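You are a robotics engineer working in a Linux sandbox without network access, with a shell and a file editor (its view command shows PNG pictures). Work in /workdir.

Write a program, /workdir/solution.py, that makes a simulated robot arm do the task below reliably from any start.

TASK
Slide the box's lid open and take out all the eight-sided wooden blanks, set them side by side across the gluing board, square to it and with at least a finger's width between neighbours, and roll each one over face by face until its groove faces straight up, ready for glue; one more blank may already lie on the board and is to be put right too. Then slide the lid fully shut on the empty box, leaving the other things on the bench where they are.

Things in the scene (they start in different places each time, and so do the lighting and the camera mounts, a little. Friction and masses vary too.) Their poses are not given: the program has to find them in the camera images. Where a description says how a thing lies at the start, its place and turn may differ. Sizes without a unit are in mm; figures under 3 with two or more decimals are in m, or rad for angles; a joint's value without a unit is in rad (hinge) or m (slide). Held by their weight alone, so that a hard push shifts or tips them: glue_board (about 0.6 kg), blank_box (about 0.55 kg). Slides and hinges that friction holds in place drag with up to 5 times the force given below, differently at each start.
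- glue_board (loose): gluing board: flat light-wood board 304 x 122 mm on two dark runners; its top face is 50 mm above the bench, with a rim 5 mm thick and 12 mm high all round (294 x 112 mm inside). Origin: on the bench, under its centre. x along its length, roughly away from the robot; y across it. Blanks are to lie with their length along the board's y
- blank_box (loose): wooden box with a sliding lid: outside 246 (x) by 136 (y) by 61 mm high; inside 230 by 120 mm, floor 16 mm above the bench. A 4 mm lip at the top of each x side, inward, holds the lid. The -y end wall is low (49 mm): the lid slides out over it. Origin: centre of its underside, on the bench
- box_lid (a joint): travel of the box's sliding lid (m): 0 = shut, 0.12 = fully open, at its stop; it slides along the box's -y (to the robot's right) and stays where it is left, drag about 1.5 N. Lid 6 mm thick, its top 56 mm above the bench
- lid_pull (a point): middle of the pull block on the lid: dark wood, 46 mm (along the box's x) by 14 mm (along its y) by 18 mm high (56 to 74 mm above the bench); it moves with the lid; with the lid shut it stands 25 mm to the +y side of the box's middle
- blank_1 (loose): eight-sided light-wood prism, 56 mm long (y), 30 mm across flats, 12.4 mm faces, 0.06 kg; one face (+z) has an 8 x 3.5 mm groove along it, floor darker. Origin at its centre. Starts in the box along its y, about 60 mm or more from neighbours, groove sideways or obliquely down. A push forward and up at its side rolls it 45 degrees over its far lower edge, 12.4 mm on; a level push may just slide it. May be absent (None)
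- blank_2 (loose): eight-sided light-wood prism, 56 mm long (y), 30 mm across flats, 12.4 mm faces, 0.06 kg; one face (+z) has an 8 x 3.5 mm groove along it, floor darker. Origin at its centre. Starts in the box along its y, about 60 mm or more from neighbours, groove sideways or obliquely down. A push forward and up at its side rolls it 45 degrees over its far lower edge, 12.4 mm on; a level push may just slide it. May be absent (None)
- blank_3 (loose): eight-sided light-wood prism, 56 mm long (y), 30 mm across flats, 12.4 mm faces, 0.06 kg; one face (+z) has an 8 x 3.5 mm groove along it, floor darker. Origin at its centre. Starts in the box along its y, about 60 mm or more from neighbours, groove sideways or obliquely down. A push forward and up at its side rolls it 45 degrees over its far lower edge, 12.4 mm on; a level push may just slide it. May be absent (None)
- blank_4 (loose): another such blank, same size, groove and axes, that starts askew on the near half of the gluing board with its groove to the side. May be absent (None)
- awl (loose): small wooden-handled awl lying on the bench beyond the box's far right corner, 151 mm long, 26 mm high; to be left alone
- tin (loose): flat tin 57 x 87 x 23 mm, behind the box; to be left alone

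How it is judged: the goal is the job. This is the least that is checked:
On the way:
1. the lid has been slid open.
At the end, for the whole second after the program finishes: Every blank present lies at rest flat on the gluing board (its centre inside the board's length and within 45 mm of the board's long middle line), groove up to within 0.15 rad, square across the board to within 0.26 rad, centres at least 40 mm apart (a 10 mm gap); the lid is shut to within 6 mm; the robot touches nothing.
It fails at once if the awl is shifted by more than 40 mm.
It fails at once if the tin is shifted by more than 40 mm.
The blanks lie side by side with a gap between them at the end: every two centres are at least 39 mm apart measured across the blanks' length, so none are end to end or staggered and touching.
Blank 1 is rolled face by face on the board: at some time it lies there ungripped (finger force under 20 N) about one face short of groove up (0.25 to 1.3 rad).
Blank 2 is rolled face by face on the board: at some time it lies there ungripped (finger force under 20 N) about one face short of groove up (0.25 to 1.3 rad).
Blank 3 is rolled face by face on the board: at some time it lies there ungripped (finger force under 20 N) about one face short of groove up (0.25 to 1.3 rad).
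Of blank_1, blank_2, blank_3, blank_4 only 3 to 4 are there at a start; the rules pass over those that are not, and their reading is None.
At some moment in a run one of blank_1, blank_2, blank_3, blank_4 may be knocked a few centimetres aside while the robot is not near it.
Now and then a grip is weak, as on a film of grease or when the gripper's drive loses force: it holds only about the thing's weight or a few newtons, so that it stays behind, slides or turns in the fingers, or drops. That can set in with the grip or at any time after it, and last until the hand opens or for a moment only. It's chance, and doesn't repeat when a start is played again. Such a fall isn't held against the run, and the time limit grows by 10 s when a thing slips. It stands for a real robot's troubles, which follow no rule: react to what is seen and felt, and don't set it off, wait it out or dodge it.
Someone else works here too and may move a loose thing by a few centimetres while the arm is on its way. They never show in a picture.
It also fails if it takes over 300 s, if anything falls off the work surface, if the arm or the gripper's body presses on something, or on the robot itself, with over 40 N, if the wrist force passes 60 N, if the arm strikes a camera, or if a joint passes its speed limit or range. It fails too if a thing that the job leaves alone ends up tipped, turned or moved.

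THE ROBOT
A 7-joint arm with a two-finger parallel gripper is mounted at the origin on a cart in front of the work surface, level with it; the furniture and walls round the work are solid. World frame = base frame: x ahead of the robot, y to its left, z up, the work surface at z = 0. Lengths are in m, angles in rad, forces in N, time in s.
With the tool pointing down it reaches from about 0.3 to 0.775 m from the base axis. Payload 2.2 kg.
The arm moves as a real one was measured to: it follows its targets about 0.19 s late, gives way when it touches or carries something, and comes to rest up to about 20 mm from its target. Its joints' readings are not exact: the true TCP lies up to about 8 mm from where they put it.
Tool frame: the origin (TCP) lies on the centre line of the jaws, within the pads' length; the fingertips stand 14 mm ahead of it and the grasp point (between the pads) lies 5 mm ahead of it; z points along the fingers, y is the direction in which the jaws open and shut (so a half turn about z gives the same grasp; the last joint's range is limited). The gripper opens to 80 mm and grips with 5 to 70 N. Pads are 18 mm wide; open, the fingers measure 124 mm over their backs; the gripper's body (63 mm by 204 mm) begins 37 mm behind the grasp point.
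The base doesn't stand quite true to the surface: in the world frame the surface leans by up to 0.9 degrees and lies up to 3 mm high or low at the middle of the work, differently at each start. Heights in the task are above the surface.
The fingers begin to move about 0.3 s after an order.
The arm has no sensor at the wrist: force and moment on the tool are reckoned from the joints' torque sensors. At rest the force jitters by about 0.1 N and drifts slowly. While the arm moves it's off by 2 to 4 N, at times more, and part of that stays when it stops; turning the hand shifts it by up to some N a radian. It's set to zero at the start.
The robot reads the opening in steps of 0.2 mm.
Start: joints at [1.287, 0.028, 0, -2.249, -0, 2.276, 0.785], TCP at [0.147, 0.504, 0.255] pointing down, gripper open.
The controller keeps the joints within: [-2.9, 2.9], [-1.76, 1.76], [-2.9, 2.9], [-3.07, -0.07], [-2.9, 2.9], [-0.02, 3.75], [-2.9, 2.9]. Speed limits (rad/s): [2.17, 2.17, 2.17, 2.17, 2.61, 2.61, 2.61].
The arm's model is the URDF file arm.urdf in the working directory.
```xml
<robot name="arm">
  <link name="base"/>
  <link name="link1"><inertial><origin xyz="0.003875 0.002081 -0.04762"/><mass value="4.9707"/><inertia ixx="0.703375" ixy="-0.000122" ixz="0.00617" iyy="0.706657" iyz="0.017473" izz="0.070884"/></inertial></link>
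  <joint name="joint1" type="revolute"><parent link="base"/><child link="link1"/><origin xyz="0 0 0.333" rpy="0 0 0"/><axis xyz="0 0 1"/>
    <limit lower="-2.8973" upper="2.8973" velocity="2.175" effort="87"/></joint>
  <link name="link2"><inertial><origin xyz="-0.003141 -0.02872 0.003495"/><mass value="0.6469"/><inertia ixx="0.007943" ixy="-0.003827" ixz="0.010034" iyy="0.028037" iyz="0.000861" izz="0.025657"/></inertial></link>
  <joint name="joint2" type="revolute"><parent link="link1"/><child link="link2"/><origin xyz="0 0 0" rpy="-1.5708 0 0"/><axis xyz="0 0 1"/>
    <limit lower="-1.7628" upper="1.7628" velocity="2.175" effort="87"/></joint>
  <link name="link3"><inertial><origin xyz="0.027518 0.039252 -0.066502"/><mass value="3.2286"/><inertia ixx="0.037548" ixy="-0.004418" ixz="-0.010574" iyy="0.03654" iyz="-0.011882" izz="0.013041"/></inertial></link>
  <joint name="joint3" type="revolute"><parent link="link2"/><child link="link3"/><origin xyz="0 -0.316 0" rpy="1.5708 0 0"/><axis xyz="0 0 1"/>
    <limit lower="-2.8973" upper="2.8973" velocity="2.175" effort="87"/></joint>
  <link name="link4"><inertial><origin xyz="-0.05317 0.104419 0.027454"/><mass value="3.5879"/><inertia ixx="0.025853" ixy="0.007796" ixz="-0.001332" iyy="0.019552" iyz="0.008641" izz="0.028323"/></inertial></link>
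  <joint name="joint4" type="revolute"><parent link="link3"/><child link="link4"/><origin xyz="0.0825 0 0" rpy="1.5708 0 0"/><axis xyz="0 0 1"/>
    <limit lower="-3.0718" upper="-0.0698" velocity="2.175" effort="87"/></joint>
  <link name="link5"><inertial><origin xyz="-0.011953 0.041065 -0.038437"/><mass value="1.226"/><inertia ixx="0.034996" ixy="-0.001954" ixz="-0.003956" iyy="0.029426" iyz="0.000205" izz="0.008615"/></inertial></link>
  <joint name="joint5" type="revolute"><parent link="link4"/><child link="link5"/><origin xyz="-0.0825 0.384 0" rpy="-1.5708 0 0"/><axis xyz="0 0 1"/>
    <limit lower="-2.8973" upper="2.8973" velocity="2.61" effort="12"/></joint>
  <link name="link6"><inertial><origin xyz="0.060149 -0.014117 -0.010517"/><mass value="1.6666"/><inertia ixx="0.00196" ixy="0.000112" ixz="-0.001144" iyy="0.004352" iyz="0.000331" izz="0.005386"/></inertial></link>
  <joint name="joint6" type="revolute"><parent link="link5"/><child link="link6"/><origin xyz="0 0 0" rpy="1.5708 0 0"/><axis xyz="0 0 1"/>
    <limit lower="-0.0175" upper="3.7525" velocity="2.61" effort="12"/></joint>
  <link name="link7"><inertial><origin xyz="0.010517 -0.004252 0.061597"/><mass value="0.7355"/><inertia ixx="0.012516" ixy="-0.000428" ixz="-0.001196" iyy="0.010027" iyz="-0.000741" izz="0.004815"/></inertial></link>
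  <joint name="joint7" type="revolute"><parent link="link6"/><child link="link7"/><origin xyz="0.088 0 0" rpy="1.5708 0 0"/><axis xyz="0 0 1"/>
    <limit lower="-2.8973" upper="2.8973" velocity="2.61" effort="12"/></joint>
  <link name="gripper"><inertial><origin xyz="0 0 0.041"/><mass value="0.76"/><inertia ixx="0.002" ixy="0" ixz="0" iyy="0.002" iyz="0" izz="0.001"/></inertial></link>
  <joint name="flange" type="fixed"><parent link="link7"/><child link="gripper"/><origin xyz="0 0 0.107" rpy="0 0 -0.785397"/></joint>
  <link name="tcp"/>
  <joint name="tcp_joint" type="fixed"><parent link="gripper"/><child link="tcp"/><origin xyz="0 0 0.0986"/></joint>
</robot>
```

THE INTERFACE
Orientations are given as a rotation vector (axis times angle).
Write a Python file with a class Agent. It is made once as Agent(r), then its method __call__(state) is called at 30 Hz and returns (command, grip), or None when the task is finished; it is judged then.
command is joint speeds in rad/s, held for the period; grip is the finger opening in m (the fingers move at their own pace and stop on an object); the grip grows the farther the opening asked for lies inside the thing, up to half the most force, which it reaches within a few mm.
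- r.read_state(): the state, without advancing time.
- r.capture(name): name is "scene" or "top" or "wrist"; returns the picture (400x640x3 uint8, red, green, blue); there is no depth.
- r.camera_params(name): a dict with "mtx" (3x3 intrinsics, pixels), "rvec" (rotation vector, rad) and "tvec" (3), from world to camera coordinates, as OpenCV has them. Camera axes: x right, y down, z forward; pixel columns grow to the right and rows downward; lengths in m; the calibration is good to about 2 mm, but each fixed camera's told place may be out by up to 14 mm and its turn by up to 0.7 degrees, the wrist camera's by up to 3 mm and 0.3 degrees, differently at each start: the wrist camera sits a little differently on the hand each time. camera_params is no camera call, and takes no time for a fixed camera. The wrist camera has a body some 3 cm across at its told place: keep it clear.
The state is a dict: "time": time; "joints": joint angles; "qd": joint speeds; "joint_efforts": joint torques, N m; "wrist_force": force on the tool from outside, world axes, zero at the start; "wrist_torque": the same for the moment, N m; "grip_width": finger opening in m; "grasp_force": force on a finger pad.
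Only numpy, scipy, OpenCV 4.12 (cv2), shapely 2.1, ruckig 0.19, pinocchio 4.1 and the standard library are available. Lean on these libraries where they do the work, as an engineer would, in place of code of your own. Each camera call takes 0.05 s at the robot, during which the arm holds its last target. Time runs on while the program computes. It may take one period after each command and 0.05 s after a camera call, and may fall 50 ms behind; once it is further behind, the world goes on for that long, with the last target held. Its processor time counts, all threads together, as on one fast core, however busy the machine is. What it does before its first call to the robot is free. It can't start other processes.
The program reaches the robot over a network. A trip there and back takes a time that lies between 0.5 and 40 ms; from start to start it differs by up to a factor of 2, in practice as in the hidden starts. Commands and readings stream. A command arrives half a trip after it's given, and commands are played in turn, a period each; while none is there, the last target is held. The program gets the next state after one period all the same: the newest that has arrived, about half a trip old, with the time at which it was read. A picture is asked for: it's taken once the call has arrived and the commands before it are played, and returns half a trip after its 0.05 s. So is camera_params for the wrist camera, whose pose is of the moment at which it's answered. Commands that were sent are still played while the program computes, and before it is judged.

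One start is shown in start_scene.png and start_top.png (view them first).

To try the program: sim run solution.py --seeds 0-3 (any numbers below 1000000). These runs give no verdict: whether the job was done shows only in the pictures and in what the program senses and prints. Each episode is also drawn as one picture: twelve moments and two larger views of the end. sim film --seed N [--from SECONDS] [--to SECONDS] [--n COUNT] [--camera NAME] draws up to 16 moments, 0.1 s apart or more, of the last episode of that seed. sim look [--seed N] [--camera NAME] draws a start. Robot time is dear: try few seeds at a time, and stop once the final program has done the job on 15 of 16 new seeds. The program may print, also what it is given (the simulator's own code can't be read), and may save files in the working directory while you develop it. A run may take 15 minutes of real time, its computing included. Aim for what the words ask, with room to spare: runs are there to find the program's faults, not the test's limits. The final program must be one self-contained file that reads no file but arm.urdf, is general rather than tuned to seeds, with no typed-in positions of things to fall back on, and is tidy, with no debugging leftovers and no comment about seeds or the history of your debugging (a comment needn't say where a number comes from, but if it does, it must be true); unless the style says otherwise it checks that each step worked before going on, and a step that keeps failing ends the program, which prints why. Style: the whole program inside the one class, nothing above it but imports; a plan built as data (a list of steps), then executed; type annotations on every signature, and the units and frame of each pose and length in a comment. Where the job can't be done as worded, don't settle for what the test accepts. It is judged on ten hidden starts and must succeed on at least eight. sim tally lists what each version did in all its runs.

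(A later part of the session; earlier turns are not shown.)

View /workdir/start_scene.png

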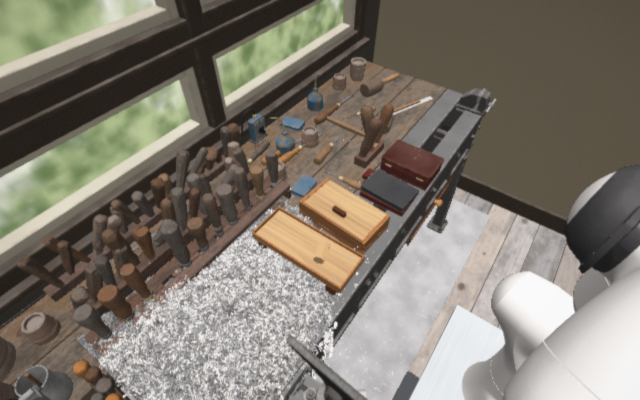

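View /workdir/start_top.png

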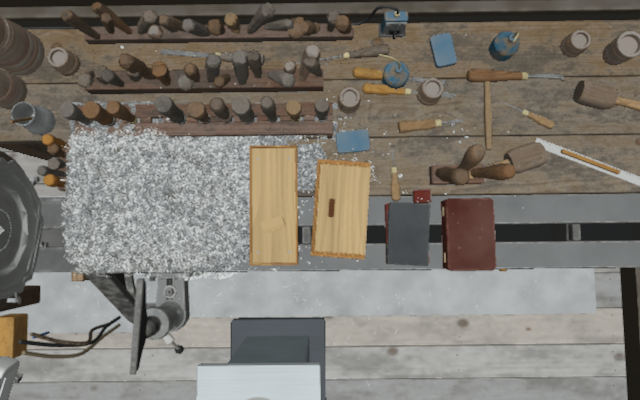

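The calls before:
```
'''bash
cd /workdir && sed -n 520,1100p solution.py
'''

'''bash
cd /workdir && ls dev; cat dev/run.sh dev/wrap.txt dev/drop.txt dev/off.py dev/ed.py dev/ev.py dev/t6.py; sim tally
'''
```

```text
            yield from self._wait(0.15)
            blank.pose = start @ self._pose(way * self.FACE, 0, 0)
            yield from self._move(blank.pose @ self._pose(0, 0, height + 0.006, self.SIDE), 0.03, 8)
        raise self.Setback("the blank does not roll")

    def _drag(self, start: np.ndarray, shift: np.ndarray, force: float) -> Generator:
        """Put the fingertips on a surface at start (world, m), press with force (N) and move by shift (world, m)."""
        yield from self._move(self._pose(0, 0, 0.010) @ start, 0.08, 8)
        yield from self._move(self._pose(0, 0, 0.0005) @ start, 0.02, 10)
        trim = self.trim.copy()
        yield from self._load(force)
        with suppress(self.Setback):        # the caller's next look tells how far it got
            yield from self._move(self._pose(*shift) @ start, 0.04, 20)
            yield from self._wait(0.6)
        self._hold_here()
        self.trim = trim
        yield from self._load(0.0)

    # ------------------------------------------------------------------ surveys

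    def _overlook(self, frame: np.ndarray, y: float, z: float, tilt: float = 0.0) -> Generator:
        """Return a picture from the hand at (0, y, z) (m) in frame (world, m), its camera turned down by tilt (rad)."""
        yield from self._rise(self.board[2, 3] + 0.05, 0.01)
        lean = pin.SE3(pin.rpy.rpyToMatrix(0, -tilt, 0), np.zeros(3)).homogeneous
        yield from self._move(frame @ self._pose(0, y, z, self.SIDE) @ lean)
        return (yield from self._look())

    def _survey_box(self) -> Generator:
        """Measure the box's pose and the lid's travel; return the picture."""
        for _ in range(3):      # until it is seen from the right place, with the outside of its +y wall hidden
            x, y, yaw = self._planar(self.board, self.box)
            last = self.board @ self._pose(x, y, self._within(self.board, self.box)[2, 3], yaw)     # leans like the board
            view = yield from self._overlook(last, -0.006, 0.23, 0.12)
            self.box = self._locate(view, "box", last, 0.002)
            if abs(self._planar(last, self.box)[1]) < 0.007:
                break
        middle = self.box @ self._pose(0, -self.LID_TRAVEL / 2, 0)
        guess = self._scan(view, self.shapes["lid"], middle, (0.001, 0.066), [0.0], 0.001)[0]
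        lid, support = self._fit(view, self.shapes["lid"], guess, (0.002, 0.004, 0, 0, 0, 0), 4)
        if support < 0.5:
            raise self.Setback("the lid was not made out")
        self.lid = -self._planar(self.box, lid)[1]
        return view

    def _survey_board(self) -> Generator:
        """Measure the poses of the board and of the blanks on it, and tell the blanks from one another."""
        known = [self._planar(self.board, blank.pose)[:2] for blank in self.on_board if blank.rolled]
        view = yield from self._overlook(self.board, 0.055, 0.18)
        view = self._past_load(view)
        self.board = self._locate(view, "board", self.board, 0.01)
        self.on_board = self._find_blanks(view, self.board, (0.135, 0.044))
        places = [self._planar(self.board, blank.pose)[:2] for blank in self.on_board]
        if known and places:
            for index in linear_sum_assignment(cdist(places, known, "sqeuclidean"))[0]:
                self.on_board[index].rolled = True

    def _locate(self, view: View, name: str, last: np.ndarray, lean: float) -> np.ndarray:
        """Pose (world, m) of the box or the board, near its pose last, whose tilt is good to about lean (rad)."""
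        shape, pose, support = self.shapes[name], last, 0.0
        for z in (0, 0.005, -0.005, 0.010, -0.010, 0.015, -0.015):      # m, error in its height
            guess = self._scan(view, shape, last @ self._pose(0, 0, z), (0.07, 0.07), np.arange(-24, 25) * 0.015, 0.0015)[0]
            fit = self._fit(view, shape, guess, (0.005, 0.005, 0.005, 0.01, lean, 0.03), 6)
            if fit[1] > support:
                pose, support = fit
            if support > 0.9:
                break
        if support < 0.72:
            raise self.Setback(f"the {name} was not made out")
        return pose

    def _find_blanks(self, view: View, floor: np.ndarray, extent: tuple[float, float], loose: bool = False,
                     yaws: np.ndarray = np.arange(-30, 15) * np.pi / 45) -> list[Blank]:
        """The blanks lying on the surface floor (world, m) with centres within extent (m, its x and y)."""
        view = view if loose else self._past_walls(view, floor)
        tiles = math.ceil(extent[0] / 0.05)     # the perspective is taken as even within each
        half = extent[0] / tiles
        guesses = [guess for tile in range(tiles)
                   for guess in self._scan(view, self.shapes["blank"], floor @ self._pose((2 * tile + 1) * half - extent[0], 0, 0),
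                                           (half, extent[1]), yaws, 0.001, 7)]
        fits = [self._fit_blank(view, guess, loose) for guess in guesses]
        blanks: list[Agent.Blank] = []
        taken = shapely.Polygon()
        for index in np.argsort([-support for _, support in fits]):
            pose, support = fits[index]
            outline = self._footprint(pose, self.RADIUS - 0.003, self.HALF_LENGTH - 0.003)
            if support > 0.68 and not outline.intersects(taken):
                taken = taken.union(outline)
                blanks.append(self.Blank(pose, self._read_groove(view, pose)))
        return blanks

    def _find_again(self, view: View, last: np.ndarray, reach: float, loose: bool = False) -> Blank:
        """The blank that should be within reach (m) of the pose last (world, m)."""
        view = view if loose else self._past_walls(view, last)
        guesses = self._scan(view, self.shapes["blank"], last, (reach, reach), np.arange(-4, 5) * 0.05, 0.001, 3)
        fits = [self._fit_blank(view, guess, loose) for guess in guesses]
        pose, support = fits[int(np.argmax([support for _, support in fits]))]
        if support < 0.6:
            raise self.Setback("the blank is not where it was")
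        return self.Blank(pose, self._read_groove(view, pose))

    def _fit_blank(self, view: View, guess: np.ndarray, loose: bool) -> tuple[np.ndarray, float]:
        """Refine a blank's pose (world, m); return it with the share of its edges that were found.

        A loose blank may be at another height and tilted; its pose is then that of a level one with its centre.
        """
        distance = np.linalg.norm(view.pose[:3, 3] - guess[:3, 3])      # m
        rise = 0.0015 if distance < 0.2 else 0.0        # m; from afar the surface tells the height best
        spread = (0.006, 0.006, 0.012, 0.2, 0.1, 0.08) if loose else (0.003, 0.003, rise, 0, 0, 0.08)
        pose, support = self._fit(view, self.shapes["blank"], guess, spread, 0.002 * view.mtx[0, 0] / distance)
        if not self._looks_like_blank(view, pose):
            support = 0.0
        if loose:
            x, y, z = self._within(self.board, pose @ self._pose(0, 0, self.RADIUS))[:3, 3]
            pose = self.board @ self._pose(x, y, z - self.RADIUS, self._planar(self.board, pose, False)[2])
        return pose, support

    def _face_colours(self, view: View, pose: np.ndarray, face: int, *grid: Sequence[float]) -> np.ndarray:
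        """Log colours of a blank (world, m) over a grid: m from its centre across, along and out through a face."""
        points = np.array(list(product(*grid))) @ pin.rpy.rpyToMatrix(0, face * np.pi / 4, 0).T + (0, 0, self.RADIUS)
        pixels = self._project(view, pose, points)[None]
        clear = self._sample(view.clear, pixels).ravel() > 0.99
        return self._sample(view.channels["colour"], pixels)[0][clear if clear.any() else slice(None)]

    def _looks_like_blank(self, view: View, pose: np.ndarray) -> bool:
        """Whether a blank at pose (world, m) has light wood on top, set off from its upright face or its surroundings."""
        across, along = (-0.003, 0, 0.003), np.linspace(-0.022, 0.022, 9)
        tops = np.array([np.median(self._face_colours(view, pose, face, across, along, [self.RADIUS]), 0) for face in (-1, 0, 1)])
        top = tops[tops[:, 1].argmax()]
        eye = self._within(pose, view.pose)[:3, 3]      # m, blank frame
        if abs(eye[1]) - self.HALF_LENGTH > abs(eye[0]) - self.RADIUS:
            upright = self._face_colours(view, pose, 0, along / 3, [np.sign(eye[1]) * self.HALF_LENGTH], (-0.002, 0.002, 0.006))
        else:
            upright = self._face_colours(view, pose, 2 * np.sign(eye[0]), (-0.005, -0.002, 0.005), along, [self.RADIUS])
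        around = np.median(view.channels["colour"][::8, ::8][view.clear[::8, ::8] > 0], 0)
        stands_out = top[1] - np.median(upright[:, 1]) > 0.15 or (top - around)[2] - (top - around)[0] > 0.08
        return stands_out and np.all(tops[:, 0] - tops[:, 2] > 0.1) and top[0] - top[2] < 0.6

    def _read_groove(self, view: View, pose: np.ndarray) -> int | None:
        """Which face is grooved, from the notch in the end face or the dark stripe along a side."""
        eye = self._within(pose, view.pose)[:3, 3] - (0, 0, self.RADIUS)    # m, from the blank's centre
        end = np.sign(eye[1]) * self.HALF_LENGTH

        def colour(face: int, *grid: Sequence[float]) -> np.ndarray:
            return np.median(self._face_colours(view, pose, face, *grid), 0)

        marks = []
        for face in range(-3, 5):
            mark = 0.0
            if face and abs(eye[1]) - self.HALF_LENGTH > 0.2 * eye[2]:
                across = np.linspace(-0.0025, 0.0025, 5)
                mark = np.linalg.norm(colour(face, across, [end], (0.0126, 0.0133, 0.014))
                                      - colour(face, across, [end], (0.003, 0.005, 0.007)))
            if abs(face * np.pi / 4 - np.arctan2(eye[0], eye[2])) < np.pi / 3:
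                along = end * np.linspace(0.1, 0.85, 8)
                margins = np.minimum(*(colour(face, [side * 0.0051], along, [self.RADIUS]) for side in (-1, 1)))
                for across in np.linspace(-0.003, 0.003, 5):
                    mark = max(mark, np.sum(margins - colour(face, [across], along, [self.RADIUS])) / 3 ** 0.5)
            marks.append(mark)
        second, first = np.sort(marks)[-2:]
        return int(np.argmax(marks)) - 3 if first > max(0.1, 1.8 * second) else None

    # ------------------------------------------------------------------ vision

    def _build_shapes(self) -> dict[str, Shape]:
        """Edge models, in m in each thing's own frame (the lid's is the box's with the lid shut)."""
        up, none = (0, 0, 1), (0, 0, 0)

        def shape(edges: list[tuple], step: float, channel: str, contrast: float) -> Agent.Shape:
            """Cut edges (start, end, normal, normal) into pieces about step (m) long."""
            rows = []
            for start, end, *faces in np.array(edges, float):
                cuts = np.linspace(start, end, max(round(np.linalg.norm(end - start) / step), 1) + 1)
                rows += [((a + b) / 2, (b - a) / 2, faces) for a, b in zip(cuts, cuts[1:])]
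            return self.Shape(*map(np.array, zip(*rows)), channel, contrast)

        def ring(half: tuple[float, float], z: float, bright_inside: bool, seen_from: int, y: float = 0.0) -> list[tuple]:
            """A rectangle's +y, -x, -y and +x sides, which show from inside (1), outside (-1) or anywhere above (0)."""
            corners = np.array([(1, 1, 0), (-1, 1, 0), (-1, -1, 0), (1, -1, 0)]) * (*half, 0) + (0, y, z)
            sides = []
            for a, b in zip(corners, np.roll(corners, -1, 0)):
                normal = seen_from * np.cross(up, b - a) if seen_from else up
                sides.append((a, b, normal, none) if bright_inside else (b, a, normal, none))
            return sides

        board = (ring(self.BOARD_INSIDE, 0, True, 1) + ring(self.BOARD_INSIDE, self.RIM, False, 1)
                 + ring(self.BOARD_INSIDE, self.RIM, True, -1))
        box = ring(self.BOX_HALF, self.BOX_TOP, True, 0)
        del box[2]      # the low end wall lies under the lid
        lid = ring((0.023, 0.007), self.PULL_TOP - 0.002, False, 0, self.PULL_Y)[1:]
        lid.append(((0.06, self.LID_EDGE, self.LID_TOP), (-0.06, self.LID_EDGE, self.LID_TOP), up, none))

        angles = (np.arange(8) - 0.5) * np.pi / 4
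        corners = np.c_[np.sin(angles), np.zeros(8), np.cos(angles)] * self.RADIUS / np.cos(np.pi / 8) + (0, 0, self.RADIUS)
        normals = np.c_[np.sin(angles + np.pi / 8), np.zeros(8), np.cos(angles + np.pi / 8)]
        tip = np.array([0, self.HALF_LENGTH, 0])
        blank = [(corners[k] - 0.9 * tip, corners[k] + 0.9 * tip, normals[k - 1], normals[k]) for k in range(8)]
        for k, end in product(range(8), (tip, -tip)):
            a, b = corners[k] + end, corners[(k + 1) % 8] + end
            blank.append((0.9 * a + 0.1 * b, 0.1 * a + 0.9 * b, normals[k], end / self.HALF_LENGTH))

        fingers = [((0.0085, 0.049, 0.001), (0.0085, 0.042, 0.001), up, none),        # outlines of the pads, fully open
                   ((0.0085, -0.042, 0.001), (0.0085, -0.049, 0.001), up, none),
                   ((-0.002, 0.04, 0.001), (-0.007, 0.04, 0.001), up, none),
                   ((-0.007, -0.04, 0.001), (-0.002, -0.04, 0.001), up, none)]
        return {"board": shape(board, 0.012, "light", 0.06), "box": shape(box, 0.008, "warmth", 0.1),
                "lid": shape(lid, 0.005, "light", 0.15), "blank": shape(blank, 0.006, "colour", 0.035),
                "fingers": shape(fingers, 0.0018, "light", 0.25)}

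    def _capture(self, name: str) -> View:
        rgb = self.robot.capture(name)
        told = self.robot.camera_params(name)
        pose = np.linalg.inv(pin.SE3(pin.exp3(np.ravel(told["rvec"])), np.ravel(told["tvec"])).homogeneous)
        # Logarithmic channels make the edges' contrast independent of the exposure.
        smooth = cv2.GaussianBlur(rgb.astype(np.float32), (0, 0), 0.7)
        channels = {"colour": np.log(smooth + 20), "light": np.log(smooth[:, :, 1] + 60),
                    "warmth": np.log(np.maximum(smooth[:, :, 0] - smooth[:, :, 2], 0) + 60)}
        view = self.View(rgb, channels, np.array(told["mtx"]), pose, np.pad(np.ones(np.array(rgb.shape[:2]) - 8, np.float32), 4))
        if name == "wrist":
            hand, half = self._hand(), self.state["grip_width"] / 2
            view.pose[:3, 3] += hand[:3, :3] @ self.camera_fix
            for side in (-1, 1):
                finger = (-0.01, 0.01), (side * (half - 0.0005), side * (half + self.FINGER_BASE)), (0, 0.04)
                view.clear *= 1 - self._cover(view, hand, *finger)
        return view

    def _cover(self, view: View, pose: np.ndarray, *ranges: Sequence[float]) -> np.ndarray:
        """Picture that is 1 where a cuboid appears; ranges are its x, y and z (m) in the frame pose (world, m)."""
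        corners = self._project(view, pose, np.array(list(product(*ranges))))
        return cv2.fillConvexPoly(np.zeros_like(view.clear), cv2.convexHull(np.rint(corners).astype(np.int32)), 1)
< truncated lines 230-271 >
...g = np.einsum("nki,ni->nk", shape.faces, sight)
        upright = np.any((facing > 0.12) & (np.abs(shape.faces[:, :, 2]) < 0.1), 1)
        return upright | (np.sum(facing > 0, 1) == 1), upright

    def _scan(self, view: View, shape: Shape, frame: np.ndarray, extent: tuple[float, float],
              yaws: Sequence[float], cell: float, count: int = 1) -> list[np.ndarray]:
        """The count best poses (world, m) of shape, shifted in frame by up to extent (m) in steps of cell (m).

        The picture is mapped onto the level planes that hold the edges, where a shift of the shape is a shift of pixels.
        """
        nx, ny = (round(length / cell) for length in extent)
        pad = int(np.linalg.norm(shape.mid[:, :2], axis=1).max() / cell) + 2
        heights = shape.mid[:, 2].round(4)
        slopes = {}
        for z in np.unique(heights):
            corner = self._within(view.pose, frame @ self._pose(-(nx + pad) * cell, -(ny + pad) * cell, z))
            warp = view.mtx @ np.c_[corner[:3, :2] * cell, corner[:3, 3]]
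            flat, clear = (cv2.warpPerspective(picture, warp, (2 * (nx + pad) + 1, 2 * (ny + pad) + 1),
                                               flags=cv2.INTER_LINEAR | cv2.WARP_INVERSE_MAP)
                           for picture in (view.channels[shape.channel], view.clear))
            clear = np.atleast_3d(cv2.erode(clear, None) > 0.99)
            gx, gy = (np.atleast_3d(cv2.Sobel(flat, -1, *order, scale=0.25)) * clear for order in ((1, 0), (0, 1)))
            slopes[z] = gx[:, :, 0], gy[:, :, 0], (gx * gx).sum(2), (gx * gy).sum(2), (gy * gy).sum(2)

        @cache
        def edges(z: float, sector: int) -> np.ndarray:
            """How much each cell at height z (m) looks like an edge that heads sector sixteenths of a half turn from x."""
            c, s = math.cos(sector * math.pi / 16), math.sin(sector * math.pi / 16)
            gx, gy, xx, xy, yy = slopes[z]
            across = s * s * xx - 2 * c * s * xy + c * c * yy
            edge = np.maximum(across - 3 * (xx + yy - across), 0)
            if shape.channel != "colour":
                edge *= c * gy > s * gx
            edge /= edge + 0.15 ** 2
            return edge + cv2.dilate(edge, None)

        scores = np.zeros((len(yaws), 2 * ny + 1, 2 * nx + 1), np.float32)
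        for score, yaw in zip(scores, yaws):
            turn = self._pose(0, 0, 0, yaw)
            eye = self._within(frame @ turn, view.pose)[:3, 3]
            shown = self._outline(shape, eye)[0]
            mid, half = shape.mid[shown], shape.half[shown]
            level = half[:, :2] + half[:, 2:] * (mid - eye)[:, :2] / (eye - mid)[:, 2:]      # as seen on a level plane
            sectors = np.rint((np.arctan2(level[:, 1], level[:, 0]) + yaw) * 16 / np.pi).astype(int)
            sectors %= 16 if shape.channel == "colour" else 32
            cells = np.rint(mid[:, :2] @ turn[:2, :2].T / cell).astype(int) + pad
            for (u, v), z, sector in zip(cells, heights[shown], sectors):
                score += edges(z, sector)[v:v + 2 * ny + 1, u:u + 2 * nx + 1]
            score /= np.sqrt(shown.sum())
        best, turn = scores.max(0), scores.argmax(0)
        poses = []
        for _ in range(count):
            v, u = np.unravel_index(best.argmax(), best.shape)
            poses.append(frame @ self._pose((u - nx) * cell, (v - ny) * cell, 0, yaws[turn[v, u]]))
            cv2.circle(best, (int(u), int(v)), max(min(nx // 3, 10), 2), 0, -1)
        return poses

    def _fit(self, view: View, shape: Shape, guess: np.ndarray, spread: Sequence[float],
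             reach: float) -> tuple[np.ndarray, float]:
        """Fit shape to the picture's edges within reach (pixels).

        spread is the doubt in guess (world, m) along and about its own axes (m, rad; 0 holds that axis).
        Returns the pose (world, m) and its support, from 0 to 1: how much of it lies on edges, along and across.
        """
        def moved(step: np.ndarray) -> np.ndarray:
            """The guess moved by step, in units of spread."""
            return guess @ pin.SE3(pin.exp3((step * spread)[3:]), (step * spread)[:3]).homogeneous

        def misses(step: np.ndarray) -> np.ndarray:
            """Distances (pixels) from the pieces to their edges."""
            return np.sum((self._project(view, moved(step), points) - targets) * normals, 1)

        def costs(step: np.ndarray, scale: float) -> np.ndarray:
            """The misses, flattened beyond scale (pixels) so that stray edges count little, and the step itself."""
            ratio = misses(step) / scale
            return np.r_[weights * scale * np.sign(ratio) * np.sqrt(np.log1p(ratio ** 2)), step / 2]

        step = np.zeros(6)
        for width in (reach, reach / 2, 2.0):
            pose = moved(step)
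            centre = self._project(view, pose, shape.mid)
            shown, upright = self._outline(shape, self._within(pose, view.pose)[:3, 3])
            shown &= self._sample(view.clear, centre[None]).ravel() > 0.99
            if shown.sum() < 10:
                return pose, 0.0
            centre = centre[shown]
            tangent = self._project(view, pose, (shape.mid + shape.half)[shown]) - centre
            normal = tangent[:, ::-1] * (1, -1) / np.linalg.norm(tangent, axis=1, keepdims=True)
            offsets = np.arange(-np.ceil(width) - 2, np.ceil(width) + 2.1, 0.5)
            line = centre[:, None] + offsets[:, None] * normal[:, None]
            profile = np.mean([self._sample(view.channels[shape.channel], line + along * tangent[:, None])
                               for along in np.linspace(-0.8, 0.8, 7)], 0)
            rise = profile[:, 4:] - profile[:, :-4]
            rise = np.linalg.norm(rise, axis=2) if shape.channel == "colour" else rise[:, :, 0]
            before, here, after, offsets = rise[:, :-2], rise[:, 1:-1], rise[:, 2:], offsets[3:-3]
            merit = np.where((here >= before) & (here > after) & (here > shape.contrast),
                             np.abs(here) ** 0.5 * np.exp(-(offsets / max(width, 2)) ** 2), 0)
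            rows = np.flatnonzero(merit.max(1) > 0)
            peak = rows, merit.argmax(1)[rows]
            shift = offsets[peak[1]] + 0.25 * (after - before)[peak] / (2 * here - before - after)[peak]
            points, normals = shape.mid[shown][rows], normal[rows]
            targets = centre[rows] + shift[:, None] * normals
            weights = np.minimum(here[peak] / 0.15, 1)
            step = least_squares(costs, step, args=(max(width / 4, 0.7),), max_nfev=8, ftol=1e-3).x
        near = np.abs(misses(step)) < 1.2
        found, strong = (np.isin(np.arange(shown.sum()), rows[good]) for good in (near, near & (weights > 0.8)))
        lengthwise = np.abs(shape.half[shown, 1]) > 1e-6
        support = 0.0
        for hits, used in ((found, np.ones_like(found)), (strong, upright[shown])):
            shares = [hits[used & group].mean() for group in (lengthwise, ~lengthwise) if np.sum(used & group) > 3]
            if used.sum() >= 10:
                support = max(support, (min(shares) + hits[used].mean()) / 2)
        return moved(step), support

    # ------------------------------------------------------------------ motion

    def _hand(self) -> np.ndarray:
        """Measured pose of the hand (world, m)."""
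        pin.forwardKinematics(self.model, self.data, np.asarray(self.state["joints"]))
        return pin.updateFramePlacement(self.model, self.data, self.hand_id).homogeneous

    def _coordinates(self, hand: np.ndarray) -> list[float]:
        """x, y, z (m, world), roll, pitch, yaw (rad) of a hand pose; the yaw is kept to the last joint's range."""
        roll, pitch, yaw = pin.rpy.matrixToRpy(hand[:3, :3])
        return [*hand[:3, 3], roll, pitch, (yaw + np.pi / 2) % (2 * np.pi) - np.pi / 2]

    def _hold_here(self) -> None:
        """Make the place where the hand is its reference."""
        self.path.current_position = self._coordinates(self._hand())
        self.path.current_velocity = self.path.current_acceleration = [0.0] * 6
        self.wanted.extend([np.array(self.state["joints"])] * 4)

    def _move(self, hand: np.ndarray, speed: float = 0.35, guard: float = 30.0, blend: float = 0.0) -> Generator:
        """Move the hand to a pose (world, m) at speed (m/s), to within blend (m); stop on meeting guard (N)."""
        self.path.target_position = self._coordinates(hand)
        self.path.max_velocity = [speed] * 3 + [0.5, 0.5, 1.3]
        self.path.max_acceleration = [0.6] * 3 + [2.0] * 3
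        self.path.max_jerk = [2.0] * 3 + [10.0] * 3
        self.path.synchronization = ruckig.Synchronization.Phase
        calm = np.median(self.forces, 0)
        if np.allclose(self.path.current_position, self.path.target_position, atol=1e-6):
            return
        way = hand[:3, 3] - self.path.current_position[:3]
        way /= np.linalg.norm(way) + 1e-9
        result = ruckig.Result.Working
        while result == ruckig.Result.Working:
            try:
                result = self.otg.update(self.path, self.sample)
            except ruckig.RuckigError:      # the axes of a vanishingly short move cannot be synchronised
                self.path.synchronization = ruckig.Synchronization.No
                result = self.otg.update(self.path, self.sample)
            self.sample.pass_to_input(self.path)
            yield
            force = np.median(self.forces, 0) - calm
            if -force @ way > guard or np.linalg.norm(force) > guard + 12:
                self._hold_here()
                raise self.Setback("the hand met something in its way")
            if np.linalg.norm(self.path.current_position[:3] - hand[:3, 3]) < blend:
                return

    def _rise(self, z: float, blend: float = 0.0) -> Generator:
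        """Lift the fingertips straight up to z (m, world), to within blend (m), unless they are higher."""
        place = np.array(self.path.current_position)
        if place[2] < z - blend:
            hand = pin.SE3(pin.rpy.rpyToMatrix(place[3:]), np.r_[place[:2], z]).homogeneous
            yield from self._move(hand, 0.2, 50, blend)

    def _wait(self, seconds: float) -> Generator:
        for _ in range(round(seconds / self.PERIOD)):
            yield

    def _settle(self) -> Generator:
        """Wait, for at most a second, until the hand is at rest."""
        places = deque(maxlen=4)    # m, world
        for _ in range(30):
            yield
            places.append(self._hand()[:3, 3])
            if len(places) == 4 and np.ptp(places, axis=0).max() < 0.0003:
                return

    def _fingers_done(self) -> Generator:
        """Wait until the fingers have answered the latest order and stopped."""
        yield from self._wait(0.4)
        widths = deque(maxlen=4)    # m
        for _ in range(45):
            yield
            widths.append(self.state["grip_width"])
            if len(widths) == 4 and np.ptp(widths) < 0.0003:
                return

    def _load(self, force: float) -> Generator:
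        """Change the downward force (N) gradually."""
        for self.press in np.linspace(self.press, force, 18):
            yield
        yield from self._wait(0.2)

    def _servo(self) -> np.ndarray:
        """Joint speeds (rad/s) that keep the arm on the reference despite its lag, softness and friction."""
        place = np.array(self.path.current_position)
        turn, q = pin.rpy.rpyToMatrix(place[3:]), self.wanted[-1].copy()
        for _ in range(3):
            jacobian = pin.computeFrameJacobian(self.model, self.data, q, self.hand_id, pin.LOCAL_WORLD_ALIGNED)
            hand = pin.updateFramePlacement(self.model, self.data, self.hand_id)
            miss = np.r_[place[:3] - hand.translation, pin.log3(turn @ hand.rotation.T)]
            posture = -0.01 * q * (np.arange(7) == 2)       # keeps the elbow upright
            q += posture + np.linalg.lstsq(jacobian, miss - jacobian @ posture, rcond=None)[0]
        q = np.clip(q, self.model.lowerPositionLimit + 0.1, self.model.upperPositionLimit - 0.1)
        speed = (q - self.wanted[-1]) / self.PERIOD
        acceleration = (q - 2 * self.wanted[-1] + self.wanted[-2]) / self.PERIOD ** 2
        error = self.wanted[-3] - self.state["joints"]      # the arm answers three periods late
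        drift = (self.wanted[-2] - self.wanted[-4]) / (2 * self.PERIOD) - self.state["qd"]
        if self.press > 0:      # the surface sets the height
            error -= np.linalg.pinv(jacobian)[:, 2] * (jacobian[2] @ error)
        self.wanted.append(q)

        flange = pin.computeFrameJacobian(self.model, self.data, q, self.flange_id, pin.LOCAL_WORLD_ALIGNED)
        stiffness = np.diag(self.JOINT_K) + flange.T * self.FLANGE_K @ flange
        damping = np.diag(self.JOINT_D) + flange.T * self.FLANGE_D @ flange
        inertia = pin.crba(self.model, self.data, q) + np.diag(self.ROTOR)
        self.trim += self.PERIOD * stiffness @ np.clip(error, -0.01, 0.01)
        self.trim = np.clip(self.trim, -6 * self.FRICTION, 6 * self.FRICTION)
        torque = (damping @ speed + inertia @ acceleration + self.trim - self.press * jacobian[2]
                  + 0.9 * self.FRICTION * np.clip(speed / 0.01 + error / 0.002, -1, 1))
        target = q + 0.55 * error + 0.05 * drift + np.linalg.solve(stiffness, torque)
        command = np.clip((target - self.sent) / self.PERIOD, -1.8, 1.8)
        self.sent = self.sent + command * self.PERIOD
        return command

    # ------------------------------------------------------------------ geometry

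    @staticmethod
    def _pose(x: float, y: float, z: float, yaw: float = 0.0) -> np.ndarray:
        """A shift (m) and a turn about z (rad)."""
        c, s = np.cos(yaw), np.sin(yaw)
        return np.array([[c, -s, 0, x], [s, c, 0, y], [0, 0, 1, z], [0, 0, 0, 1]])

    @staticmethod
    def _within(frame: np.ndarray, pose: np.ndarray) -> np.ndarray:
        """pose as seen from frame (both in world, m)."""
        return np.linalg.solve(frame, pose)

    @staticmethod
    def _wrap(yaw: float) -> float:
        """A yaw (rad) reduced to within a quarter turn, for things that look alike turned by half."""
        return (yaw + np.pi / 2) % np.pi - np.pi / 2

    def _planar(self, frame: np.ndarray, pose: np.ndarray, wrap: bool = True) -> tuple[float, float, float]:
        """x, y (m) and yaw (rad) of pose in frame (both in world, m)."""
        local = self._within(frame, pose)
        yaw = np.arctan2(local[1, 0], local[0, 0])
        return local[0, 3], local[1, 3], self._wrap(yaw) if wrap else yaw

    def _footprint(self, pose: np.ndarray, half_x: float, half_y: float) -> shapely.Polygon:
        """A rectangle (half sides in m) centred on pose (world, m), as an outline in the board frame (m)."""
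        corners = np.array([(1, 1, 0, 1), (-1, 1, 0, 1), (-1, -1, 0, 1), (1, -1, 0, 1)]) * (half_x, half_y, 0, 1)
        return shapely.Polygon((corners @ self._within(self.board, pose).T)[:, :2])
```

```text
base.txt
ctl.py
ctl2.py
dbg.py
dbg2.py
drop.txt
e1.py
e10.py
e11.py
e2.py
e3.py
e4.py
e5.py
e6.py
e7.py
e8.py
e9.py
ed.py
ev.py
fit.py
g.py
m.png
m2.png
off.py
old
p0.py
p1.py
p1_16136.pk
pl.py
plot.py
r_147201.pk
r_160788.pk
r_166776.pk
r_173990.pk
run.sh
scene0.png
show.py
t1.py
t2.py
t3.py
t4.py
t5.py
t6.py
t7.py
t8.py
top0.png
wrap.txt
wrist0.png
x.npy
cd /workdir; cat solution.py dev/wrap.txt > dev/dbg.py; sim run dev/dbg.py --seeds $1

import pickle, time, os
np.set_printoptions(precision=4,suppress=True,linewidth=160)
_A=Agent
def _co(T): return np.r_[T[:3,3],pin.rpy.matrixToRpy(T[:3,:3])]
class Agent(_A):
    def __init__(s,r):
        super().__init__(r); s.log=[]; s.shots=[]; s.tag=None; s.ev=[]; s.bad=0; s.rolls=[]
    def _note(s,*a): s.ev.append('%.1f '%s.state['time']+' '.join(map(str,a)))
    def _say(s,t): super()._say(t); s._note('SAY',t); s.bad+=not t.startswith('done')
    def __call__(s,st):
        if s.tag is None: s.tag=int(abs(s.robot.camera_params('top')['tvec'][0])*1e6); print('tag',s.tag)
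        try: out=super().__call__(st)
        except Exception:
            import traceback; print(traceback.format_exc()); out=None
        s.log.append(dict(st,ref=np.array(s.path.current_position),hand=s._coordinates(s._hand()),opening=s.opening,press=s.press,trim=s.trim.copy()))
        if out is None or st['time']>230 or s.bad>5:
            pickle.dump((s.log,[[x[0],cv2.imencode('.png',x[1])[1],*x[2:]] for x in s.shots[:110]],s.ev),open(f'dev/r_{s.tag}.pk','wb')); print('rolls',s.rolls)
            print('fix',s.camera_fix*1e3,'lid %.1f'%(s.lid*1e3),'final',[(np.round(np.array(s._planar(s.board,b.pose))*[1e3,1e3,1],2).tolist(),b.groove) for b in s.on_board]); return None
        return out
    def _capture(s,n):
        v=super()._capture(n); s.shots.append([n,v.rgb,v.mtx,v.pose,s.state,[]]); return v
    def _fit(s,view,shape,*a):
        r=super()._fit(view,shape,*a); n=[k for k in s.shapes if s.shapes[k] is shape][0]
        s.shots[-1][5].append((n,*r))
        if n not in('blank',): s._note('#%d'%(len(s.shots)-1),n,_co(r[0]),'%.2f'%r[1])
        return r
    def _read_groove(s,view,pose):
        g=super()._read_groove(view,pose); su=[x[2] for x in s.shots[-1][5] if x[1] is pose]
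        s._note('#%d'%(len(s.shots)-1),'  blank(board)',_co(s._within(s.board,pose))[[0,1,2,5]],'groove',g,np.round(su,2),'hand',s._within(pose,s._hand())[:3,3]*1e3); return g
    def _load(s,f):
        yield from super()._load(f); s._note('load',f,s._within(s.box,s._hand())[:3,3]*1e3,s.state['wrist_force'])
    def _find_again(s,view,last,reach,*a):
        b=super()._find_again(view,last,reach,*a)
        if reach>.01: s.rolls.append('%s@%.0f'%(b.groove,s._planar(s.board,b.pose)[0]*1e3))
        return b
_B=Agent
class Agent(_B):
    drops=None; t0=None
    def _carry(s,blank,held,towards):
        if s.drops is None: s.drops=list(np.roll([.15,.3,.4,.22,.5],s.tag%5))[:3]
        if s.drops and abs(s._planar(s.box,blank.pose)[1])<.05:
            s.t0=s.state['time']+s.drops.pop(0); print('drop at %.1f'%s.t0); s.bad-=2
        yield from super()._carry(blank,held,towards)
    def __call__(s,st):
        o=super().__call__(st)
        if o is not None and s.t0 and s.t0<st['time']<s.t0+.25: return o[0],.036
        return o
import sys,pickle,time; sys.path.insert(0,'.')
import numpy as np,cv2,pinocchio as pin
np.set_printoptions(precision=4,suppress=True,linewidth=160)
from solution import Agent
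A=Agent(None)
def V(s):
    cp=s[2]; A.state={'joints':s[3],'time':0}
    return A._view(s[1],cp['mtx'],np.linalg.inv(pin.SE3(pin.exp3(cp['rvec']),cp['tvec']).homogeneous))
def draw(v,items,sc=1.5):
    im=cv2.resize(v.rgb[:,:,::-1],None,fx=sc,fy=sc,interpolation=cv2.INTER_CUBIC)
    for n,T in items:
        s=A.shapes[n]; k=A._outline(s,A._within(T,v.pose)[:3,3])[0]
        for a,b in zip(A._project(v,T,(s.mid-s.half*.5)[k]),A._project(v,T,(s.mid+s.half*.5)[k])):
            cv2.line(im,tuple((((a+.5)*sc-.5)*16).astype(int)),tuple((((b+.5)*sc-.5)*16).astype(int)),(255,0,0),1,cv2.LINE_AA,4)
    return im
def grid(ims,n=2,fn='dev/m.png'):
    ims=list(ims)
    while len(ims)%n: ims.append(ims[0]*0)
    cv2.imwrite(fn,np.vstack([np.hstack(ims[i:i+n]) for i in range(0,len(ims),n)]))
def co(T): return np.r_[T[:3,3],pin.rpy.matrixToRpy(T[:3,:3])]
class R:
    def capture(s,n): return s.s[1] if s.s[1].ndim==3 else cv2.imdecode(s.s[1],1)
    def camera_params(s,n):
        M=np.linalg.inv(s.s[3]); return dict(mtx=s.s[2],rvec=pin.log3(M[:3,:3]),tvec=M[:3,3])
A.robot=R()
def W(s): A.robot.s=s; A.state=s[4]; return A._capture(s[0])
s=open('/workdir/solution.py').read()
def rep(a,b):
    global s
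    assert s.count(a)==1,(s.count(a),a)
    s=s.replace(a,b)
def between(a,b,new):
    global s
    assert s.count(a)==1,a
    i=s.index(a); j=s.index(b,i); s=s[:i]+new+s[j:]
def save(): open('/workdir/solution.py','w').write(s)
from off import *
log,sh,ev=pickle.load(open(f'dev/r_{sys.argv[1]}.pk','rb'))
if len(sys.argv)==2: print('\n'.join(ev))
else:
    ims=[]
    for i in map(int,sys.argv[2:]):
        s=sh[i]; v=W(s); im=draw(v,[(n,T) for n,T,su in s[5] if su>.6 or n!='blank' or su==max(x[2] for x in s[5])],1 if len(sys.argv)>8 else 1.5); cv2.putText(im,str(i),(5,20),0,.7,(0,255,255),2); ims.append(im)
    grid(ims,3 if len(sys.argv)>8 else 2)
from off import *
def job(fn):
  log,sh,ev=pickle.load(open(fn,'rb')); tr=[];fa=[];o=[];cl=[];tm=[]; A.opening=.08
  A.box=[x for s in sh for x in s[5] if x[0]=='box'][0][1] if any(x[0]=='box' for s in sh for x in s[5]) else A._pose(0,9,0)
  for i,s in enumerate(sh):
    if not s[5]: continue
    v=W(s); n=s[5][0][0]; h=A._hand(); z=h[2,3]
    if n in('board','box') and z>.2:
        T=max([x for x in s[5] if x[0]==n],key=lambda x:x[2])[1]; setattr(A,n,T)
        fl=T if n=='board' else T@A._pose(0,0,.016); ext=(.135,.044) if n=='board' else (.103,.048)
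        if n=='box' and A._planar(T,[x for x in s[5] if x[0]=='lid'][0][1])[1]>-.1: continue
        v=A._past_walls(v,fl); t=time.time()
        gs=[(k,g) for x in (-1,0,1) for k,g in enumerate(A._scan(v,A.shapes['blank'],fl@A._pose(x*ext[0]*2/3,0,0),(ext[0]/3,ext[1]),np.arange(-30,15)*np.pi/45,.001,7))]; fits=[(*A._fit_blank(v,g,False),k) for k,g in gs]; fits.sort(key=lambda x:-x[1]); tk=[]; tm.append(time.time()-t); g=''
        for P,su,k in fits:
            q=A._footprint(P,.012,.025)
            if any(q.intersects(k) for k in tk): continue
            if su>.68: tk.append(q); tr.append((round(su,2),i,k)); g+=str(A._read_groove(v,P))[0:2].replace('No','?')
            else: fa.append((round(su,2),i))
        o.append(f'{i}{n[2]}:{g}')
    elif n=='blank' and z<.15:
        B=max(s[5],key=lambda x:x[2])[1]; x,y,_=A._planar(A.board,h); zz=A._within(A.board,B)[2,3]
        g=A.board@A._pose(x,y,0 if zz>-.02 else -.0355,A._planar(A.board,B,False)[2]); L=[]; of=A._fit_blank
        def f(*a):
            r=of(*a); L.append(r[1]); return r
        A._fit_blank=f
        try: b=A._find_again(v,g,.012).groove
        except Exception: b='FAIL'
        del A._fit_blank; cl.append(f'{i}:{b}/{max(L):.2f}')
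  return f"{fn} t{np.mean(tm):.2f}\n {' '.join(o)}\n true {sorted(tr)[:5]} maxrank {max([x[2] for x in tr],default=0)}\n false {sorted(fa)[-4:]}\n close {' '.join(c for c in cl if 'None' in c or float(c[-4:])<.9)}".replace('np.float64','')
from multiprocessing import Pool
for r in Pool(4).map(job,sys.argv[1:],1): print(r)
version 1, dev/p0.py: 2 runs, on seeds 0-1; peak wrist force 0 N, highest fall 0 mm, largest shift of a thing to be left alone 0 mm
version 2, dev/p1.py: 1 runs, on seeds 3; peak wrist force 6 N, highest fall 0 mm, largest shift of a thing to be left alone 0 mm
version 3, dev/dbg.py: 1 runs, on seeds 3; peak wrist force 31 N, highest fall 132 mm, largest shift of a thing to be left alone 0 mm
version 4, dev/dbg.py: 4 runs, on seeds 0-3; peak wrist force 31 N, highest fall 0 mm, largest shift of a thing to be left alone 0 mm
version 5, dev/dbg.py: 3 runs, on seeds 0-2; peak wrist force 30 N, highest fall 0 mm, largest shift of a thing to be left alone 0 mm
version 6, dev/dbg.py: 4 runs, on seeds 2,4-6; peak wrist force 30 N, highest fall 5 mm, largest shift of a thing to be left alone 0 mm
version 7, dev/dbg.py: 4 runs, on seeds 4-5,7-8; peak wrist force 31 N, highest fall 0 mm, largest shift of a thing to be left alone 0 mm
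version 8, dev/dbg.py: 4 runs, on seeds 4-5,7-8; peak wrist force 37 N, highest fall 0 mm, largest shift of a thing to be left alone 0 mm
version 9, dev/dbg2.py: 4 runs, on seeds 9-12; peak wrist force 37 N, highest fall 58 mm, largest shift of a thing to be left alone 0 mm
The program as it stands hasn't run.
```

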